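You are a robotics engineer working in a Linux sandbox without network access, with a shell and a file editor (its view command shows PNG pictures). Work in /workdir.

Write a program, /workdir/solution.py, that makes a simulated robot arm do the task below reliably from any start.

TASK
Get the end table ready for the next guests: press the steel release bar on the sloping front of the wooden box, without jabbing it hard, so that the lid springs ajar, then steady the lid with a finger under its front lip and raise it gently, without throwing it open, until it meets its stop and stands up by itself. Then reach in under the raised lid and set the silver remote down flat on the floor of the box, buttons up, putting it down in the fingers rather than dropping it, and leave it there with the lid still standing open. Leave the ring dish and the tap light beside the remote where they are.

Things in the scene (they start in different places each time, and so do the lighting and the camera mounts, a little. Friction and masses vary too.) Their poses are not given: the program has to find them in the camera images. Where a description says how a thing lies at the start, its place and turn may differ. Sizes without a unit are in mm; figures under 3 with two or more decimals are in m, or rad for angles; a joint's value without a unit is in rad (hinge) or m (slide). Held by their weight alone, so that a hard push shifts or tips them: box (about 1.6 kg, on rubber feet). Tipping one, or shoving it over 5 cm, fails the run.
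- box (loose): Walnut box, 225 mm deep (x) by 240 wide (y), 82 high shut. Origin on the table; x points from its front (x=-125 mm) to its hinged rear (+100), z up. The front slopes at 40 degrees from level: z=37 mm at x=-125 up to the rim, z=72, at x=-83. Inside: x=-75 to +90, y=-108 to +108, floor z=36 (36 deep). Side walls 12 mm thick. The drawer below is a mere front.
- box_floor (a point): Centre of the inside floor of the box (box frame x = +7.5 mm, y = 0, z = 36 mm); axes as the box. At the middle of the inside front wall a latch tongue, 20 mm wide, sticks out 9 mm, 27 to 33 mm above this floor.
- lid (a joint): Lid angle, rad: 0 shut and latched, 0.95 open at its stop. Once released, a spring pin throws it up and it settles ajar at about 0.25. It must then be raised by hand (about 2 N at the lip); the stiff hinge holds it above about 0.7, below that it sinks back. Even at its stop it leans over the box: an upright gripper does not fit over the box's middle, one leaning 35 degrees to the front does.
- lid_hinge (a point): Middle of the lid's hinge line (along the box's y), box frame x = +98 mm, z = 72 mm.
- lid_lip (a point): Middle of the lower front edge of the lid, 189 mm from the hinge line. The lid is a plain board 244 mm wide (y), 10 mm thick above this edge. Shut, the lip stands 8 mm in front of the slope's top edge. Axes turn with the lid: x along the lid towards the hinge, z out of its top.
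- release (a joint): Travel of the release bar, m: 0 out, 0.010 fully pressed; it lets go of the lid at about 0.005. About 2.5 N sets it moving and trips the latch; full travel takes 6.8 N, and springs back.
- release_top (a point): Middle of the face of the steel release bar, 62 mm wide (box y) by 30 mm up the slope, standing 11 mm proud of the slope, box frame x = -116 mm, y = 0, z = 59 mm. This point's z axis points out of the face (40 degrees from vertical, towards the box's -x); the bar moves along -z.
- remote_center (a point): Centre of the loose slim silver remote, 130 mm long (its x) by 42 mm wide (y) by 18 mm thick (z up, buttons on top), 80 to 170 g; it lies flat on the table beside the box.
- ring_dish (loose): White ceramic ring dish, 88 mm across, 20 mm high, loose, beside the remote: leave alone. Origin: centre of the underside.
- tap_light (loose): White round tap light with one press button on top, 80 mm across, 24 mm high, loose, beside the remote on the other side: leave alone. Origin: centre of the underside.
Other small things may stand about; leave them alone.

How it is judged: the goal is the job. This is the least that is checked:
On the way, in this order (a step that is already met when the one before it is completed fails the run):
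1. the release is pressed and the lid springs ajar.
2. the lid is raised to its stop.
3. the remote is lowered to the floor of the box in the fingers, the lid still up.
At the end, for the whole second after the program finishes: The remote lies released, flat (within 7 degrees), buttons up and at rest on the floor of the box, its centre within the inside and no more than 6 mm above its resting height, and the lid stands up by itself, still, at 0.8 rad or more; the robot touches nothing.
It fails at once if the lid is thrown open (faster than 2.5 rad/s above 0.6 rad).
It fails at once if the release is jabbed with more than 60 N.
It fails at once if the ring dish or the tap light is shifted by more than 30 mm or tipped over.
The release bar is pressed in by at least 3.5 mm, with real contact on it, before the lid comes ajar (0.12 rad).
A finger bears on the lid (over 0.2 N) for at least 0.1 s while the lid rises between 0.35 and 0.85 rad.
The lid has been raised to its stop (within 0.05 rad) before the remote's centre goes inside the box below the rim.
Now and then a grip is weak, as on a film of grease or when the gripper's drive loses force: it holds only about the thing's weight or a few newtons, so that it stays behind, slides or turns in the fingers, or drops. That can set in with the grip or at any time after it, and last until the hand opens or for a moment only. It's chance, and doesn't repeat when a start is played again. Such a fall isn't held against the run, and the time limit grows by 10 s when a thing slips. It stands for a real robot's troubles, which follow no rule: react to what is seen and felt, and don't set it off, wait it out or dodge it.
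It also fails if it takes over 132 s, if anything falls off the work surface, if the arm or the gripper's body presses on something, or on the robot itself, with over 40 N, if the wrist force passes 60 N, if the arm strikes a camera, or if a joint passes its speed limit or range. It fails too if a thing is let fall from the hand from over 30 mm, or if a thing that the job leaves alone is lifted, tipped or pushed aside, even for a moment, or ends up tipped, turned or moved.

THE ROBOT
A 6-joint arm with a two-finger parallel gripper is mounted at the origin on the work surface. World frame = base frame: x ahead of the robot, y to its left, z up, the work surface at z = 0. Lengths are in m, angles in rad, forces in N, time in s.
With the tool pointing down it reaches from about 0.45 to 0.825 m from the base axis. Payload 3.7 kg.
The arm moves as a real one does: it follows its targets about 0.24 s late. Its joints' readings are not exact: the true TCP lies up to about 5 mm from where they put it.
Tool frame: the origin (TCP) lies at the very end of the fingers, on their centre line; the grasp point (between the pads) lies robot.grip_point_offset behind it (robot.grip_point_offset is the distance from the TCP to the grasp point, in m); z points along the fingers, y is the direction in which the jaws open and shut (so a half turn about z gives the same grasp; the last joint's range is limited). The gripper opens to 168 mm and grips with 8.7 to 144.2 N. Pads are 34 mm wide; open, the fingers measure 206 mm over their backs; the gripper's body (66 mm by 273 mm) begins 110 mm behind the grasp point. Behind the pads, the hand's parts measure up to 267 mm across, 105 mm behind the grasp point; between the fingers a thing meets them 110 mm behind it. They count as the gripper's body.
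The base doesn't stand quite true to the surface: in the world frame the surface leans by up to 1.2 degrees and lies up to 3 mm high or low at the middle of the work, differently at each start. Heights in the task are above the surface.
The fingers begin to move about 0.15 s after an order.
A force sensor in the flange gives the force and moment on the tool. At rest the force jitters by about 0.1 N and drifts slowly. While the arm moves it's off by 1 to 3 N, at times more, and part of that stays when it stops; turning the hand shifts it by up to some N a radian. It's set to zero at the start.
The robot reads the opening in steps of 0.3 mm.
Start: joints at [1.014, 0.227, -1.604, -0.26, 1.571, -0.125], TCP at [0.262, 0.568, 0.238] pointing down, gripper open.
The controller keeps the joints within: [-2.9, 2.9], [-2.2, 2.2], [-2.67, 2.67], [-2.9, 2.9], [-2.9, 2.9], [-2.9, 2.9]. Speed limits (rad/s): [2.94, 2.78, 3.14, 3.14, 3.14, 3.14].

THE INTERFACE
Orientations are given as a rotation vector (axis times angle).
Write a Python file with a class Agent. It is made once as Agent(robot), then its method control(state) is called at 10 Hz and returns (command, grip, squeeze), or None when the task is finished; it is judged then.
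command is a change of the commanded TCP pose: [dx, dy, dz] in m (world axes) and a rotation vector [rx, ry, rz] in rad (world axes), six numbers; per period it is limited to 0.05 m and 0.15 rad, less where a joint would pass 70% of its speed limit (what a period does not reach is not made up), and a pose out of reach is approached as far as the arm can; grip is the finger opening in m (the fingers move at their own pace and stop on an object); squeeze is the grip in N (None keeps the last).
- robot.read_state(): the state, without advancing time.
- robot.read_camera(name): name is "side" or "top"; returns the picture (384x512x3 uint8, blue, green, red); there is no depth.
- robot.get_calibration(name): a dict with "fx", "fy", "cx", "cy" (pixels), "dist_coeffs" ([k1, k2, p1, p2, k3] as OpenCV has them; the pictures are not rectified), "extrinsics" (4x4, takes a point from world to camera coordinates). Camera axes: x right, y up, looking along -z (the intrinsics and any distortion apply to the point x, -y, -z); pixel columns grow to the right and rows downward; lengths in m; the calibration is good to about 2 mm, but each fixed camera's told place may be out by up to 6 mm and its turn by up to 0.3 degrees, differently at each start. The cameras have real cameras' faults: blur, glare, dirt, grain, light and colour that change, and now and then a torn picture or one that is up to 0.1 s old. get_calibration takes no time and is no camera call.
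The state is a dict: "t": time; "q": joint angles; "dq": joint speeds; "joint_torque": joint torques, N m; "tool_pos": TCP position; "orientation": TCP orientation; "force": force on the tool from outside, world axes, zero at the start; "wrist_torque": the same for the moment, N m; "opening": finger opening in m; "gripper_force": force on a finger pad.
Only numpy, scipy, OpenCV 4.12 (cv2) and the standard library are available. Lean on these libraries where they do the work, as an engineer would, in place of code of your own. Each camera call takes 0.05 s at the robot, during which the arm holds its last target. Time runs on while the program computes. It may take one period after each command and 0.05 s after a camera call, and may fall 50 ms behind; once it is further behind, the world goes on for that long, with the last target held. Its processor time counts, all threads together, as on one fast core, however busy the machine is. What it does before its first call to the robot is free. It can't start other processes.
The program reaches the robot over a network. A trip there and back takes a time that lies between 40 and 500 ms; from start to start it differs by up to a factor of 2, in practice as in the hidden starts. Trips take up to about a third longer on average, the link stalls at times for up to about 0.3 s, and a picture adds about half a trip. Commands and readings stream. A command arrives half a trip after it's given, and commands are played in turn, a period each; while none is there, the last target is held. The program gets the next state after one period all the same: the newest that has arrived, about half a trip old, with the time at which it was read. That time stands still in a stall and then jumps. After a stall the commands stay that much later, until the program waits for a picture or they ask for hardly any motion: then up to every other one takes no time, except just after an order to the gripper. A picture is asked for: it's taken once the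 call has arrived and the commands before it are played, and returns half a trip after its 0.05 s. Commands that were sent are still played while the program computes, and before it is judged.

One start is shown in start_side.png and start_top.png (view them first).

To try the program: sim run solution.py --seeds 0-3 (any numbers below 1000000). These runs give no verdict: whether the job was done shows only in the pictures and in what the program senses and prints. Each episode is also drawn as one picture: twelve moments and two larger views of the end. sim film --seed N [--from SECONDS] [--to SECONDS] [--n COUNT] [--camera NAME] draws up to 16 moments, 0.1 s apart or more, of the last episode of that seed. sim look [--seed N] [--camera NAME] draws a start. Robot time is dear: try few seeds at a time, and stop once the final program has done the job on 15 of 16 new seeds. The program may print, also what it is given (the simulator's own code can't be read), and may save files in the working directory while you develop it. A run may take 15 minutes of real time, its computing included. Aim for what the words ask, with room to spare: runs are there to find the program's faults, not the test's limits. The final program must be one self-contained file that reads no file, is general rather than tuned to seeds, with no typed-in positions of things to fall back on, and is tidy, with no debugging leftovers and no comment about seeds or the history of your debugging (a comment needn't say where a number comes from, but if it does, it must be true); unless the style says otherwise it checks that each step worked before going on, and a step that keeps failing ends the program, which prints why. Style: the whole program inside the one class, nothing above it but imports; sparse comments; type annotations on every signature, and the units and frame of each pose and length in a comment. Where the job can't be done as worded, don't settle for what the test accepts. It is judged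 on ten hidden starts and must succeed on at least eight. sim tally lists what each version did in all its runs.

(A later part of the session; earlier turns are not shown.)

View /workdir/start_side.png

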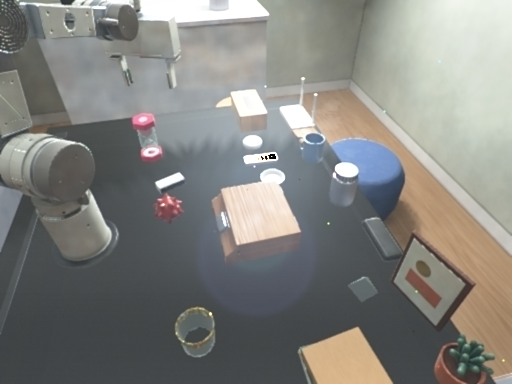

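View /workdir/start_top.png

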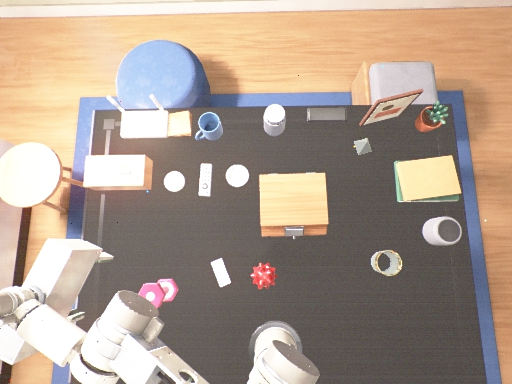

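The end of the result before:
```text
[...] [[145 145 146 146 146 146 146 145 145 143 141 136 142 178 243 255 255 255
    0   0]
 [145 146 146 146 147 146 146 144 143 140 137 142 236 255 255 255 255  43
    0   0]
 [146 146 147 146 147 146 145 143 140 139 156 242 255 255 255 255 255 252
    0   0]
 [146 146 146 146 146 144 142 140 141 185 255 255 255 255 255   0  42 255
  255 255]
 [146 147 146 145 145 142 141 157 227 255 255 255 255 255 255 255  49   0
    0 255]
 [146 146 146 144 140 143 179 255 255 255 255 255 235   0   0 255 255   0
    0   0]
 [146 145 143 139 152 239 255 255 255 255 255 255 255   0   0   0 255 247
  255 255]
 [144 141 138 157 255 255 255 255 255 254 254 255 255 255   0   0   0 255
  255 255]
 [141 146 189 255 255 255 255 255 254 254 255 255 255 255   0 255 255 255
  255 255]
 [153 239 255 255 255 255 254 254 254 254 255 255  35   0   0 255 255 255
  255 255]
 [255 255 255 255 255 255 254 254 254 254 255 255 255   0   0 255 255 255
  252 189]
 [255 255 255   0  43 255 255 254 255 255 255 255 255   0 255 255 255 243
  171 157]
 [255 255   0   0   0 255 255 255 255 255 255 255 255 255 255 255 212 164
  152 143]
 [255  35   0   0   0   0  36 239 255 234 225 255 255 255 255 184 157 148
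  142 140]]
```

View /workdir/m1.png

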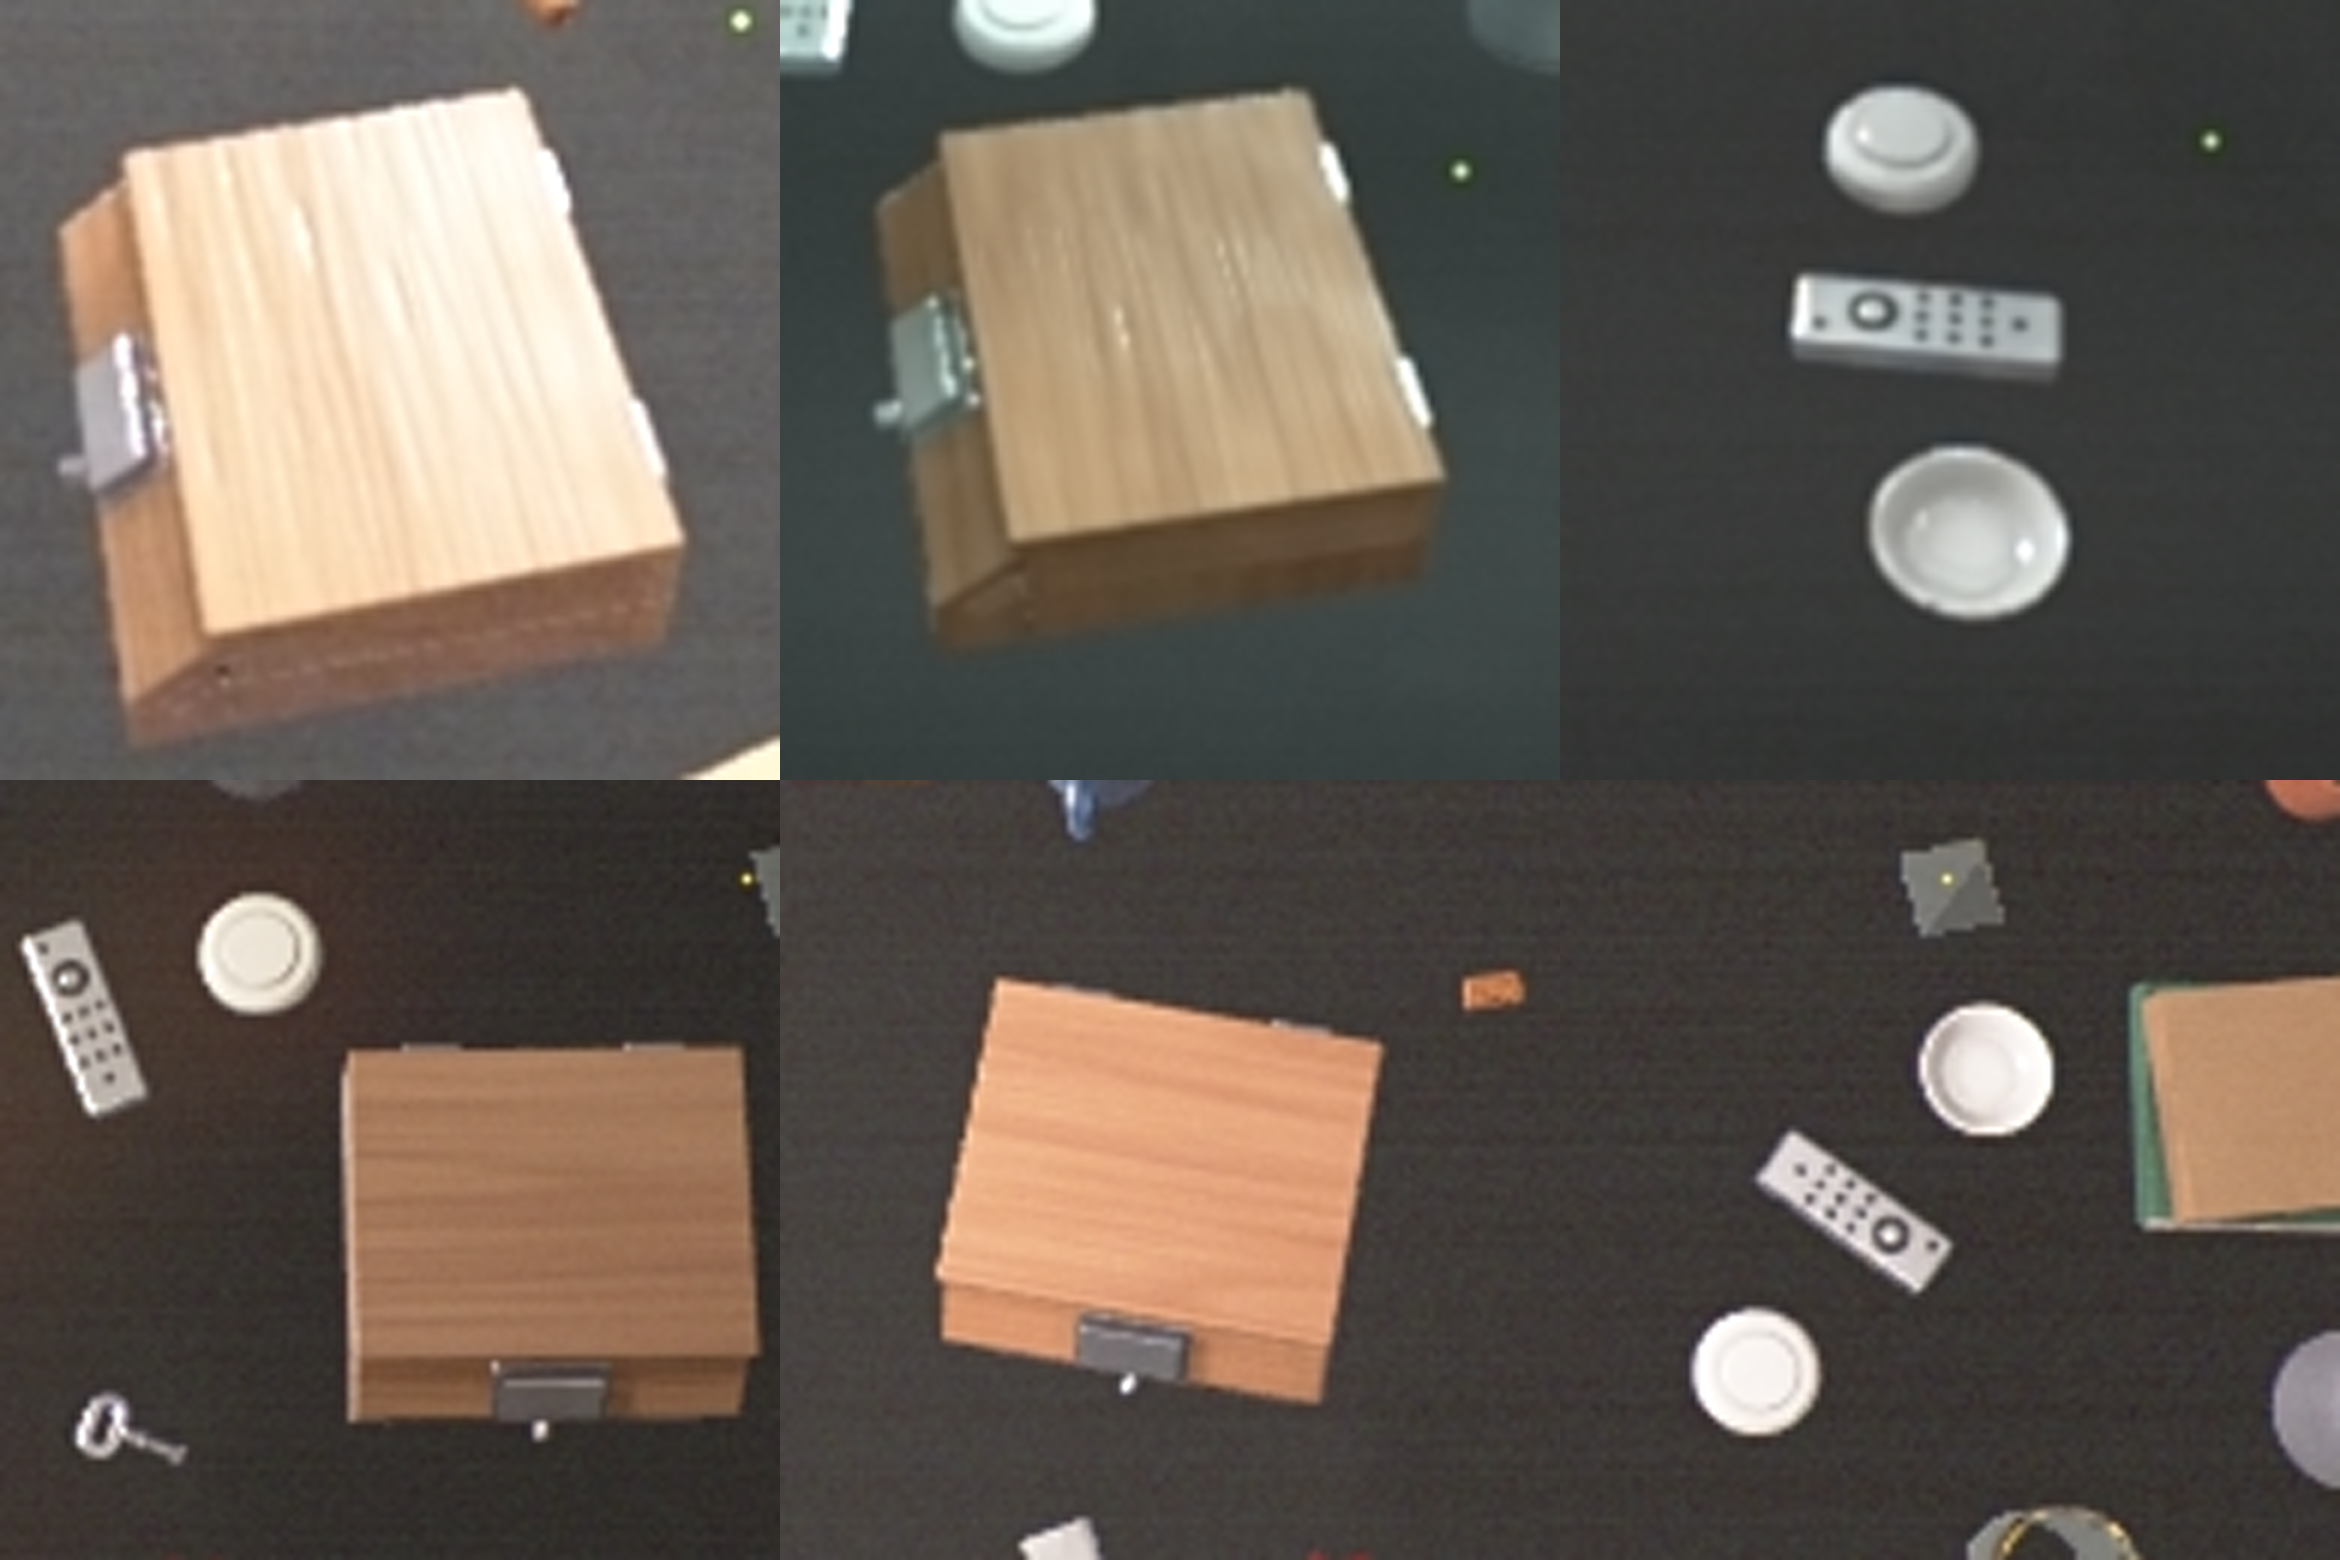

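```bash
cd /workdir; python3 -c "
import pickle,numpy as np,cv2
o=[]
for k,n in[(14,'top'),(10,'side'),(8,'top')]:
    a,b=pickle.load(open(f'data/cap{k}.pkl','rb'))[1][n]; o.append(np.hstack([a,b,cv2.absdiff(a,b)*2]))
cv2.imwrite('m1.png',np.vstack(o))"
```

View /workdir/m1.png

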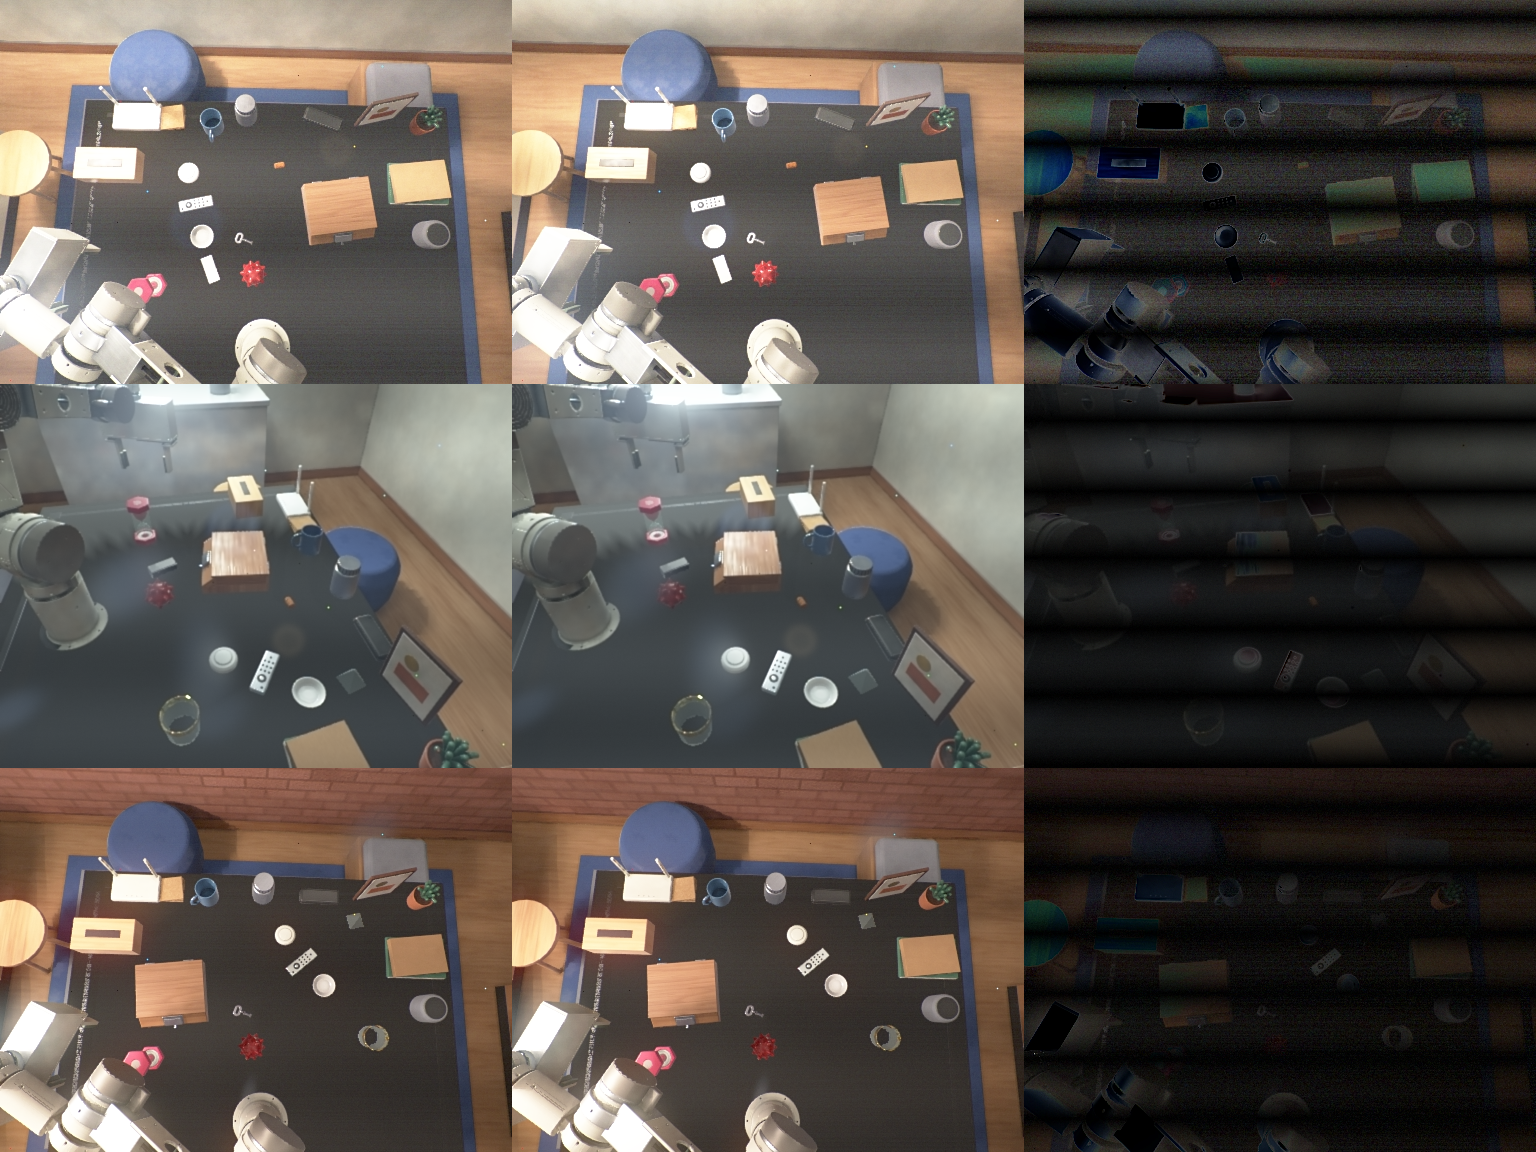

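```bash
cd /workdir; cat > dev/core.py <<'E'
import itertools
from typing import Any, Callable, Generator, Optional, Sequence

import cv2
import numpy as np
from scipy.optimize import least_squares
from scipy.spatial.transform import Rotation


class Agent:
    """Opens the push-to-release box and lays the remote inside it.

    Lengths are in m, angles in rad, forces in N. A pose is a 4x4 matrix, in the world
    frame unless noted. The hand frame is the tool frame; with the hand leaning, its x
    axis points out of the fingers' upper face.
    """

    Steps = Generator[tuple, None, Any]

    # Arm links (m), fitted to logged joint angles and TCP poses.
    SHOULDER, UPPER_ARM, FOREARM, OFFSET, WRIST, TOOL = .30958, .3346, .32574, .078, .23016, .31339
    FLANGE = np.array([[0., -1, 0], [0, 0, -1], [1, 0, 0]])  # tool axes in the last link

    # Cuboids as (low corner, high corner), m, each in the frame of its own part.
    HAND_BODY = ((-.033, -.1365, -.251), (.033, .1365, -.1215))
    LID_BOARD = ((-.189, -.122, 0), (.002, .122, .010))  # origin on the hinge line
    REMOTE_BODY = ((-.065, -.021, -.009), (.065, .021, .009))
    BOX_WALLS = (((-.125, -.12, 0), (.1, .12, .036)), ((-.083, -.12, 0), (-.075, .12, .072)),
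                 ((.09, -.12, 0), (.1, .12, .072)), ((-.083, -.12, 0), (.1, -.108, .072)),
                 ((-.083, .108, 0), (.1, .12, .072)), ((-.104, -.12, 0), (-.08, .12, .054)))
    BOX_PROFILE = ((-.125, .002), (-.125, .037), (-.083, .072), (.1, .072), (.1, .002))  # x, z
    HINGE = (.098, 0, .072)  # m, box frame
    BAR = (-.116, 0, .059)  # m, box frame
    FLOOR, RIM = .036, .072  # m, heights in the box frame
    LIP, FINGER_HALF, FINGER_THICK = .189, .017, .019  # m
    SLOPE, LID_STOP = np.radians(40), .95  # rad

    # Layout of the estimate: camera corrections (turn, shift), joint offsets, the table
    # (height, two tilts), the box on it (x, y, yaw), the lid angle, a remote correction.
    CAMERA = {"side": slice(0, 6), "top": slice(6, 12)}
    JOINTS, TABLE, BOX, LID, REMOTE = slice(12, 18), slice(18, 21), slice(21, 24), 24, slice(25, 31)
    PROFILE = np.arange(-9, 9.01, .5)  # px, samples across an edge

    def __init__(self, robot: Any) -> None:
        self.robot = robot
        self.calibration = {name: robot.get_calibration(name) for name in self.CAMERA}
        self.lens = {name: np.array([[c["fx"], 0, c["cx"]], [0, c["fy"], c["cy"]], [0, 0, 1]])
                     for name, c in self.calibration.items()}
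        self.x = np.zeros(31)
        spread = ([.002] * 3 + [.003] * 3) * 2 + [.003] * 6 + [.002, .01, .01] + [.03, .03, .1]
        self.cov = np.diag(np.square(spread + [1] * 7))
        self.pictures: dict[str, np.ndarray] = {}
        self.remote_on = "table"  # the frame that remote_pose is given in
        self.remote_pose = np.eye(4)
        self.edges = {"box": self.pieces(self.box_edges()),
                      "lid": self.pieces(self.cuboid_edges(self.LID_BOARD)),
                      "remote": self.pieces(self.cuboid_edges(self.REMOTE_BODY)),
                      "hand": self.pieces(self.cuboid_edges(self.HAND_BODY))}

    # ---- geometry

    @staticmethod
    def pose(position: Sequence[float] = (0, 0, 0), turn: Sequence[float] = (0, 0, 0)) -> np.ndarray:
        """Pose from a position (m) and a rotation vector (rad), both in the parent frame."""
        matrix = np.eye(4)
        matrix[:3, :3] = cv2.Rodrigues(np.array(turn, float))[0]
        matrix[:3, 3] = position
        return matrix

    @staticmethod
    def apply(pose: np.ndarray, points: Any) -> np.ndarray:
        return np.asarray(points) @ pose[:3, :3].T + pose[:3, 3]

    def links(self, q: np.ndarray) -> list[np.ndarray]:
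        """World poses of the upper arm, the forearm, the wrist link and the hand."""
        upper = self.pose((0, 0, self.SHOULDER), (0, 0, q[0])) @ self.pose(turn=(0, q[1], 0))
        fore = upper @ self.pose((0, 0, self.UPPER_ARM), (0, -q[2], 0))
        wrist = fore @ self.pose((0, 0, self.FOREARM), (0, q[3], 0))
        hand = (wrist @ self.pose((0, self.OFFSET, self.WRIST), (0, 0, q[4]))
                @ self.pose((0, -self.TOOL, 0), (0, -q[5], 0)))
        hand[:3, :3] = hand[:3, :3] @ self.FLANGE
        return [upper, fore, wrist, hand]

    def joints(self, hand: np.ndarray) -> np.ndarray:
        """Joint angles (elbow up) for a world pose of the hand; clipped when out of reach."""
        centre = hand[:3, 3] - self.TOOL * hand[:3, 2]
        out = np.sqrt(max(centre[0] ** 2 + centre[1] ** 2 - self.OFFSET ** 2, 0))
        q1 = np.arctan2(centre[1], centre[0]) - np.arctan2(self.OFFSET, out)
        turn = self.pose(turn=(0, 0, -q1))[:3, :3] @ hand[:3, :3] @ self.FLANGE.T
        pitch, q5, spin = Rotation.from_matrix(turn).as_euler("YZY")
        dx = out - self.WRIST * np.sin(pitch)
        dz = centre[2] - self.SHOULDER - self.WRIST * np.cos(pitch)
        a, b = self.UPPER_ARM, self.FOREARM
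        bend = np.arccos(np.clip((dx * dx + dz * dz - a * a - b * b) / (2 * a * b), -1, 1))
        q2 = np.arctan2(dx, dz) - np.arctan2(b * np.sin(bend), a + b * np.cos(bend))
        return np.array([q1, q2, -bend, pitch - q2 - bend, q5, -spin])

    def frames(self, x: np.ndarray, q: np.ndarray) -> dict[str, np.ndarray]:
        """World poses of all parts for the estimate x and the joint readings q."""
        height, tilt_x, tilt_y = x[self.TABLE]
        box_x, box_y, box_yaw = x[self.BOX]
        parts = dict(zip(("upper", "fore", "wrist", "hand"), self.links(q + x[self.JOINTS])))
        # The table tilts about the middle of the arm's reach, 0.6 m ahead.
        parts["table"] = self.pose((.6, 0, height), (tilt_x, tilt_y, 0)) @ self.pose((-.6, 0, 0))
        parts["box"] = parts["table"] @ self.pose((box_x, box_y, 0), (0, 0, box_yaw))
        parts["lid"] = parts["box"] @ self.pose(self.HINGE, (0, x[self.LID], 0))
        parts["remote"] = (parts[self.remote_on] @ self.remote_pose
                           @ self.pose(x[self.REMOTE][:3], x[self.REMOTE][3:]))
        return parts

    def fingers(self, opening: float) -> list[tuple]:
        """The two fingers as cuboids, m, hand frame."""
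        w, inner, outer = self.FINGER_HALF, opening / 2, opening / 2 + self.FINGER_THICK
        return [((-w, inner, -.12), (w, outer, 0)), ((-w, -outer, -.12), (w, -inner, 0))]

    def solids(self, opening: float) -> dict[str, list]:
        """Cuboids (m) that fill each part, in that part's frame."""
        return {"box": list(self.BOX_WALLS), "lid": [self.LID_BOARD], "remote": [self.REMOTE_BODY],
                "hand": [self.HAND_BODY, ((-.04, -.04, -.38), (.04, .04, -.25))] + self.fingers(opening),
                "wrist": [((-.05, -.08, -.05), (.05, .11, .05)), ((-.04, .04, 0), (.04, .115, .24))],
                "fore": [((-.05, -.05, 0), (.05, .05, .33))],
                "upper": [((-.075, -.11, -.075), (.075, .11, .41))]}

    @staticmethod
    def cuboid_edges(cuboid: tuple) -> list[tuple]:
        corners = list(itertools.product(*zip(*cuboid)))
        return [(corners[i], corners[i | bit]) for i in range(8) for bit in (1, 2, 4) if not i & bit]

    def box_edges(self) -> list[tuple]:
        """Outer edges of the box's body, m, box frame."""
        ring = self.BOX_PROFILE
        across = [((x, -.12, z), (x, .12, z)) for x, z in ring]
        return across + [((a[0], y, a[1]), (b[0], y, b[1]))
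                         for y in (-.12, .12) for a, b in zip(ring, ring[1:] + ring[:1])]

    @staticmethod
    def pieces(edges: list[tuple]) -> np.ndarray:
        """Cuts edges into pieces of about 35 mm; returns five points on each piece."""
        result = []
        for a, b in np.array(edges, float):
            count = int(round(np.linalg.norm(b - a) / .035))
            for k in range(count):
                result.append(a + np.outer((k + np.linspace(.15, .85, 5)) / count, b - a))
        return np.array(result)

    # ---- vision

    def view(self, name: str, x: np.ndarray) -> np.ndarray:
        """Takes world points (m) to the corrected camera's OpenCV frame."""
        fix = x[self.CAMERA[name]]
        return self.pose(fix[3:], fix[:3]) @ np.diag([1, -1, -1, 1]) @ self.calibration[name]["extrinsics"]

    def project(self, name: str, to_camera: np.ndarray, points: np.ndarray) -> np.ndarray:
        rays = self.apply(to_camera, points) @ self.lens[name].T
        return rays[..., :2] / rays[..., 2:]

    def photograph(self) -> None:
        for name in self.CAMERA:
            raw = self.robot.read_camera(name).copy()
            # The brightest glare comes out black.
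            burnt = (raw.max(2) < 12).astype(np.uint8)
            near_white = cv2.dilate(raw.min(2), np.ones((9, 9), np.uint8)) > 250
            raw[(cv2.dilate(burnt, np.ones((3, 3), np.uint8)) > 0) & near_white] = 255
            flat = cv2.undistort(raw.astype(np.float32), self.lens[name],
                                 np.asarray(self.calibration[name]["dist_coeffs"]))
            self.pictures[name] = cv2.GaussianBlur(flat, (0, 0), .6)

    def unhidden(self, name: str, parts: dict[str, np.ndarray], points: np.ndarray) -> np.ndarray:
        """Which world points (m) the camera can see past all the known solids."""
        eye = np.linalg.inv(self.view(name, self.x))[:3, 3]
        seen = np.ones(points.shape[:-1], bool)
        for part, cuboids in self.solids(self.state["opening"]).items():
            inverse = np.linalg.inv(parts[part])
            start = self.apply(inverse, eye)
            ray = (self.apply(inverse, points) - start + 1e-12)[..., None, :]
            low, high = np.array(cuboids).transpose(1, 0, 2)
            a, b = (low + 3e-4 - start) / ray, (high - 3e-4 - start) / ray
            enter, leave = np.minimum(a, b).max(-1), np.maximum(a, b).min(-1)
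            seen &= ~((enter < leave) & (enter < 1)).any(-1)
        return seen

    def scan(self, name: str, part: str, parts: dict[str, np.ndarray]) -> tuple[np.ndarray, ...]:
        """Visible edge pieces of a part: model points, pixels, normals, contrast across them."""
        model = self.edges[part]
        pixels = self.project(name, self.view(name, self.x) @ parts[part], model)
        along = pixels[:, -1] - pixels[:, 0]
        length = np.linalg.norm(along, axis=1)
        height, width = self.pictures[name].shape[:2]
        keep = ((length > 3) & ((pixels > 10) & (pixels < (width - 10, height - 10))).all((1, 2))
                & self.unhidden(name, parts, self.apply(parts[part], model[:, ::2])).all(1))
        model, pixels = model[keep], pixels[keep]
        normal = along[keep, ::-1] * (1, -1) / length[keep, None]
        contrast = np.zeros((len(model), len(self.PROFILE)))
        if len(model):
            grid = pixels[:, :, None] + self.PROFILE[:, None] * normal[:, None, None]
            colours = cv2.remap(self.pictures[name], np.float32(grid.reshape(len(model), -1, 2)),
                                None, cv2.INTER_CUBIC).reshape(*grid.shape[:3], 3).mean(1)
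            contrast = np.linalg.norm(np.gradient(colours, .5, axis=1), axis=2)
        return model[:, 2], pixels[:, 2], normal, contrast

    def best_shift(self, normal: np.ndarray, contrast: np.ndarray, reach: float) -> tuple[np.ndarray, float]:
        """The picture shift (px, within reach) that puts most pieces on edges, and its score."""
        steps = np.arange(-reach, reach + .01, .5)
        shifts = np.stack(np.meshgrid(steps, steps), -1).reshape(-1, 2)
        index = np.rint((shifts @ normal.T - self.PROFILE[0]) * 2).astype(int)
        strength = contrast / (contrast + 30)
        strength = strength - strength.mean(1, keepdims=True)
        score = strength[np.arange(len(normal)), index].sum(1)
        best = np.argmax(score * (1 - .004 * (shifts ** 2).sum(1)))
        return shifts[best], float(score[best])

    def evidence(self, part: str, reach: float) -> float:
        """How strongly both pictures show the part where the estimate has it."""
        parts = self.frames(self.x, self.state["q"])
        return sum(self.best_shift(*self.scan(name, part, parts)[2:], reach)[1] for name in self.CAMERA)

    def match(self, name: str, part: str, reach: float) -> tuple[np.ndarray, ...]:
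        """Model points, the edge pixels found for them, normals, and the number sought."""
        model, pixels, normal, contrast = self.scan(name, part, self.frames(self.x, self.state["q"]))
        expected = normal @ self.best_shift(normal, contrast, reach)[0]
        before, middle, after = contrast[:, :-2], contrast[:, 1:-1], contrast[:, 2:]
        offset = self.PROFILE[1:-1] + .25 * (after - before) / np.maximum(2 * middle - before - after, 1e-6)
        miss = np.abs(offset - expected[:, None])
        peak = (middle > before) & (middle >= after) & (middle > 8) & (miss < 1.3 + .1 * reach)
        merit = peak * np.sqrt(middle) / (1 + miss ** 2)
        rows = np.flatnonzero(peak.any(1))
        found = pixels[rows] + normal[rows] * offset[rows, merit[rows].argmax(1), None]
        return model[rows], found, normal[rows], len(model)

    def forget(self, index: Any, spread: Any) -> None:
        """Drops what is known of some entries of the estimate, leaving the given spread."""
        self.cov[index, :] = self.cov[:, index] = 0
        entries = np.arange(len(self.x))[index]
        self.cov[entries, entries] = np.square(spread)

    def fit(self, names: Sequence[str], reach: float = 3) -> dict[str, float]:
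        """Fits the estimate to the named parts' edges; returns the share of each that agrees."""
        prior, whiten = self.x.copy(), np.linalg.inv(np.linalg.cholesky(self.cov))

        def misses(x: np.ndarray) -> dict[tuple, np.ndarray]:
            parts = self.frames(x, self.state["q"])
            views = {name: self.view(name, x) for name in self.CAMERA}
            return {(name, part): ((self.project(name, views[name] @ parts[part], model) - found) * normal).sum(1)
                    for (name, part), (model, found, normal, _) in matches.items()}

        def residuals(x: np.ndarray) -> np.ndarray:
            soft = .5 * np.arcsinh(np.concatenate(list(misses(x).values())) / .5)
            return np.concatenate([soft / .7, whiten @ (x - prior)])

        for span in (reach, reach / 2, 0):
            matches = {(name, part): self.match(name, part, span) for name in self.CAMERA for part in names}
            result = least_squares(residuals, self.x, method="lm", ftol=1e-3, x_scale="jac")
            self.x = result.x
        self.cov = np.linalg.inv(result.jac.T @ result.jac)
        left = misses(self.x)
        self.dbg = (matches, left)
        return {part: sum((np.abs(left[name, part]) < .8).sum() for name in self.CAMERA)
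                / max(sum(matches[name, part][3] for name in self.CAMERA), 6) for part in names}

    def rectangles(self, size: tuple[float, float], height: float, yaws: np.ndarray, band: float) -> list[tuple]:
        """Likely bright rectangles within reach in the top picture, as (x, y, yaw), table frame.

        Size, height above the table and the width of the bands compared are in m.
        """
        cell, count = .004, 330  # m per cell, cells per side
        picture = self.pictures["top"] @ np.float32([.1, .3, .6])
        table = self.frames(self.x, self.state["q"])["table"]
        half = np.array(size) / 2 / cell
        width = int(round(band / cell))
        found = []
        for yaw in yaws:
            plane = self.pose((.55, 0, height), (0, 0, yaw)) @ self.pose((-cell * count / 2,) * 2 + (0,))
            warp = self.lens["top"] @ (self.view("top", self.x) @ table @ plane)[:3, [0, 1, 3]] * (cell, cell, 1)
            flat = cv2.warpPerspective(picture, warp, (count, count), flags=cv2.INTER_LINEAR | cv2.WARP_INVERSE_MAP)
            score = np.zeros_like(flat)
            for axis in (0, 1):
                long = int(half[1 - axis]) | 1
                mean = cv2.blur(flat, (long, width) if axis else (width, long))
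                for side, end in itertools.product((-1, 1), repeat=2):
                    inner, outer = (np.roll(mean, (int(round(side * (half[axis] + gap))), end * (long // 2)),
                                            (1 - axis, axis)) for gap in (-width / 2 - .5, width / 2 + .5))
                    score += np.log(np.maximum(inner - outer, 0) + 6)
            grid = np.arange(count) * cell
            xs, ys = (plane[k, 3] + np.add.outer(plane[k, 1] * grid, plane[k, 0] * grid) for k in (0, 1))
            score *= (np.abs(np.hypot(xs, ys) - .6) < .25) & (xs > .2)
            for _ in range(2):
                _, value, _, (column, row) = cv2.minMaxLoc(score)
                found.append((value, xs[row, column], ys[row, column], yaw))
                cv2.circle(score, (column, row), 12, 0, -1)
        result: list[tuple] = []
        for _, x, y, yaw in sorted(found, reverse=True):
            if all(np.hypot(x - other[0], y - other[1]) > .04 for other in result):
                result.append((x, y, yaw))
        return result[:3]

    def choose(self, part: str, options: Sequence, put: Callable, reach: float) -> float:
        """Puts the option into the estimate that the pictures support best; returns its evidence."""
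        scores = []
        for option in options:
            put(option)
            scores.append(self.evidence(part, reach))
        put(options[int(np.argmax(scores))])
        self.dbgscores = np.round(scores, 1)
        return max(scores)

    def put_box(self, place: tuple) -> None:
        self.x[self.BOX] = self.pose(place[:2] + (0,), (0, 0, place[2]))[[0, 1], :] @ (.011, 0, 0, 1) @ np.eye(2, 3) + (0, 0, place[2])

    def put_remote(self, parent: str, pose: np.ndarray, spread: Sequence[float]) -> None:
        self.remote_on, self.remote_pose = parent, pose
        self.x[self.REMOTE] = 0
        self.forget(self.REMOTE, spread)

    def survey(self) -> dict:
        self.photograph()
        self.forget(self.LID, 1e-4)
        self.choose("lid", self.rectangles((.222, .244), .075, np.radians(np.arange(-40, 41, 4)), .012), self.put_box, 5)
        self.s1 = self.dbgscores
        options = self.rectangles((.13, .042), .016, np.radians(np.arange(-90, 90, 6)), .008)
        self.choose("remote", options, lambda p: self.put_remote("table", self.pose((p[0], p[1], .009), (0, 0, p[2])), (.02, .02, 1e-4, 1e-3, 1e-3, .2)), 5)
        return self.fit(("box", "lid", "remote"), 6)
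E
cat > dev/off.py <<'E'
import sys,pickle,time,numpy as np,cv2
cv2.setNumThreads(1)
np.set_printoptions(precision=3,suppress=True,linewidth=220)
class Fake:
    grip_point_offset=.0115
    def __init__(s,cal,im): s.cal=cal;s.im=im
    def get_calibration(s,n): return s.cal[n]
    def read_camera(s,n): return s.im[n]
def draw(a,name,parts,centre,size=130,z=4):
    F=a.frames(a.x,a.state['q']); V=a.view(name,a.x)
    c=a.project(name,V,np.array(centre)); o=np.clip(np.round(c-size/2),0,(512-size,384-size)).astype(int)
    im=cv2.resize(np.clip(a.pictures[name],0,255).astype('u1')[o[1]:o[1]+size,o[0]:o[0]+size],None,fx=z,fy=z,interpolation=cv2.INTER_CUBIC)
    for p in parts:
        m=a.edges[p]; vis=a.unhidden(name,F,a.apply(F[p],m[:,::2])).all(1)
        for e in a.project(name,V@F[p],m[vis]):
            cv2.polylines(im,[(((e[[0,-1]]-o+.5)*z-.5)*16).astype('i4')],False,{'remote':(0,0,255),'hand':(255,0,255)}.get(p,(0,255,0)),1,cv2.LINE_AA,4)
    return im
Q0=np.array([1.014,0.227,-1.604,-0.26,1.571,-0.125])
if __name__=='__main__':
  from core import Agent
  out=[];res={}
  for k in range(20):
    cal,im=pickle.load(open(f'data/cap{k}.pkl','rb'))
    a=Agent(Fake(cal,{n:im[n][0] for n in im})); a.state=dict(q=Q0,opening=.168)
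    t=time.time(); s=a.survey(); t=time.time()-t
    F=a.frames(a.x,Q0); r=F['remote']
    print(k,f'{t:.2f}',{p:round(float(v),2) for p,v in s.items()},a.s1,a.dbgscores,a.x[a.BOX],round(np.hypot(*a.x[a.BOX][:2]),3),r[:2,3],round(np.hypot(*r[:2,3]),3),a.x[a.TABLE]*1e3)
    res[k]=(a.x.copy(),r)
    out.append(np.hstack([draw(a,n,('box','lid','remote'),F['box'][:3,3]+[0,0,.04],130,3) for n in a.CAMERA]))
  pickle.dump(res,open('data/poses.pkl','wb'))
  cv2.imwrite('m1.png',np.vstack([np.hstack(out[i:i+3]) for i in range(0,12,3)]))
E
OMP_NUM_THREADS=1 python3 dev/off.py
```

View /workdir/m1.png

```text
0 0.58 {'box': 0.76, 'lid': 0.91, 'remote': 0.97} [25.6  5.   2.1] [14.9  4.1  9.4] [ 0.608  0.145 -0.192] 0.625 [ 0.607 -0.22 ] 0.646 [ 0.175 14.388  0.022]
1 0.64 {'box': 0.75, 'lid': 0.75, 'remote': 0.7} [29.6  4.1  2.8] [12.7  1.9 10.6] [ 0.57  -0.199  0.179] 0.604 [0.643 0.245] 0.688 [-0.381 -2.508 15.835]
2 0.43 {'box': 0.95, 'lid': 0.89, 'remote': 0.8} [27.8  3.1  2.1] [14.4  8.6  3.1] [ 0.576  0.211 -0.159] 0.614 [ 0.678 -0.153] 0.695 [ 0.654 15.9   -2.91 ]
3 0.39 {'box': 0.69, 'lid': 0.92, 'remote': 0.8} [26.9  2.   3. ] [13.8  9.5  3.2] [ 0.533 -0.178  0.031] 0.562 [0.663 0.115] 0.673 [-0.706  0.333 -5.073]
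4 0.38 {'box': 0.68, 'lid': 0.88, 'remote': 0.8} [26.6  2.3  3.9] [13.4  3.6  9. ] [ 0.537  0.247 -0.169] 0.591 [ 0.599 -0.268] 0.656 [ 0.298 -1.555 10.871]
5 0.43 {'box': 1.0, 'lid': 0.83, 'remote': 0.83} [21.7  5.6  5.1] [15.9  9.3  4.1] [ 0.508 -0.292 -0.085] 0.586 [0.536 0.148] 0.556 [ 0.082 13.439  3.162]
6 0.40 {'box': 0.78, 'lid': 0.81, 'remote': 0.9} [19.7  4.2  2.2] [12.9  9.9  3.7] [ 0.529  0.286 -0.046] 0.601 [ 0.598 -0.188] 0.627 [1.054 1.747 9.879]
7 0.47 {'box': 0.78, 'lid': 0.88, 'remote': 0.53} [25.3  3.6  1.7] [12.9  4.2 10. ] [ 0.551 -0.24  -0.105] 0.601 [0.629 0.143] 0.645 [0.602 2.852 6.984]
8 0.44 {'box': 0.78, 'lid': 0.93, 'remote': 0.9} [29.   1.2  5.1] [15.   4.7  2.7] [0.464 0.335 0.115] 0.573 [ 0.59 -0.15] 0.608 [-0.598  0.765  6.449]
9 0.51 {'box': 0.8, 'lid': 0.92, 'remote': 0.7} [25.4  5.9  2.9] [12.7  2.   9.1] [ 0.531 -0.199  0.112] 0.567 [0.689 0.113] 0.699 [-0.255  6.613  5.934]
10 0.38 {'box': 0.73, 'lid': 0.92, 'remote': 0.73} [29.9  2.6  4.3] [13.9  4.4  8.3] [ 0.547  0.157 -0.141] 0.569 [ 0.54 -0.29] 0.612 [ 1.006 11.53  12.499]
11 0.38 {'box': 0.69, 'lid': 0.83, 'remote': 0.73} [22.9  2.   1.8] [13.9  9.9  1. ] [ 0.596  0.129 -0.18 ] 0.61 [ 0.632 -0.21 ] 0.666 [ 0.505  0.765 -2.879]
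12 0.37 {'box': 0.76, 'lid': 0.9, 'remote': 0.97} [33.3  6.1  4.7] [15.7  2.8  4.1] [ 0.577 -0.197 -0.123] 0.61 [0.477 0.143] 0.498 [ 1.146 -8.129  1.666]
13 0.40 {'box': 0.77, 'lid': 0.92, 'remote': 0.77} [29.7  3.7  2.4] [12.7  9.3  1.9] [ 0.581 -0.112 -0.096] 0.592 [0.624 0.228] 0.665 [0.198 3.572 9.106]
14 0.41 {'box': 0.68, 'lid': 0.9, 'remote': 0.83} [28.8  3.5  2.7] [14.3 10.8  1.4] [ 0.514 -0.27   0.149] 0.58 [0.521 0.27 ] 0.587 [-0.633 -6.981  1.661]
15 0.40 {'box': 0.73, 'lid': 0.89, 'remote': 0.7} [29.1  5.9  4.2] [15.6 10.4  2. ] [ 0.533  0.147 -0.18 ] 0.553 [ 0.539 -0.262] 0.6 [-0.51  11.374  2.466]
16 0.53 {'box': 0.73, 'lid': 0.83, 'remote': 0.83} [30.4  6.8  4.1] [13.1 10.2  3. ] [ 0.552 -0.274 -0.057] 0.616 [0.517 0.297] 0.596 [ 1.225 -4.294  6.705]
17 0.49 {'box': 0.7, 'lid': 0.93, 'remote': 0.87} [27.4  1.4  3.5] [15.   3.8  9. ] [ 0.599  0.129 -0.05 ] 0.613 [ 0.491 -0.168] 0.519 [ 0.158 15.054 -2.492]
18 0.51 {'box': 0.95, 'lid': 0.89, 'remote': 0.67} [26.9  5.1  3.4] [14.2  3.1 10.3] [ 0.534 -0.217 -0.166] 0.576 [0.663 0.177] 0.686 [ 1.668  0.548 -0.926]
19 0.49 {'box': 0.97, 'lid': 0.88, 'remote': 0.73} [24.9  2.5  1.2] [16.6  9.3  3.8] [ 0.561 -0.1   -0.168] 0.569 [0.651 0.233] 0.692 [ 0.05  11.282 -0.547]
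```

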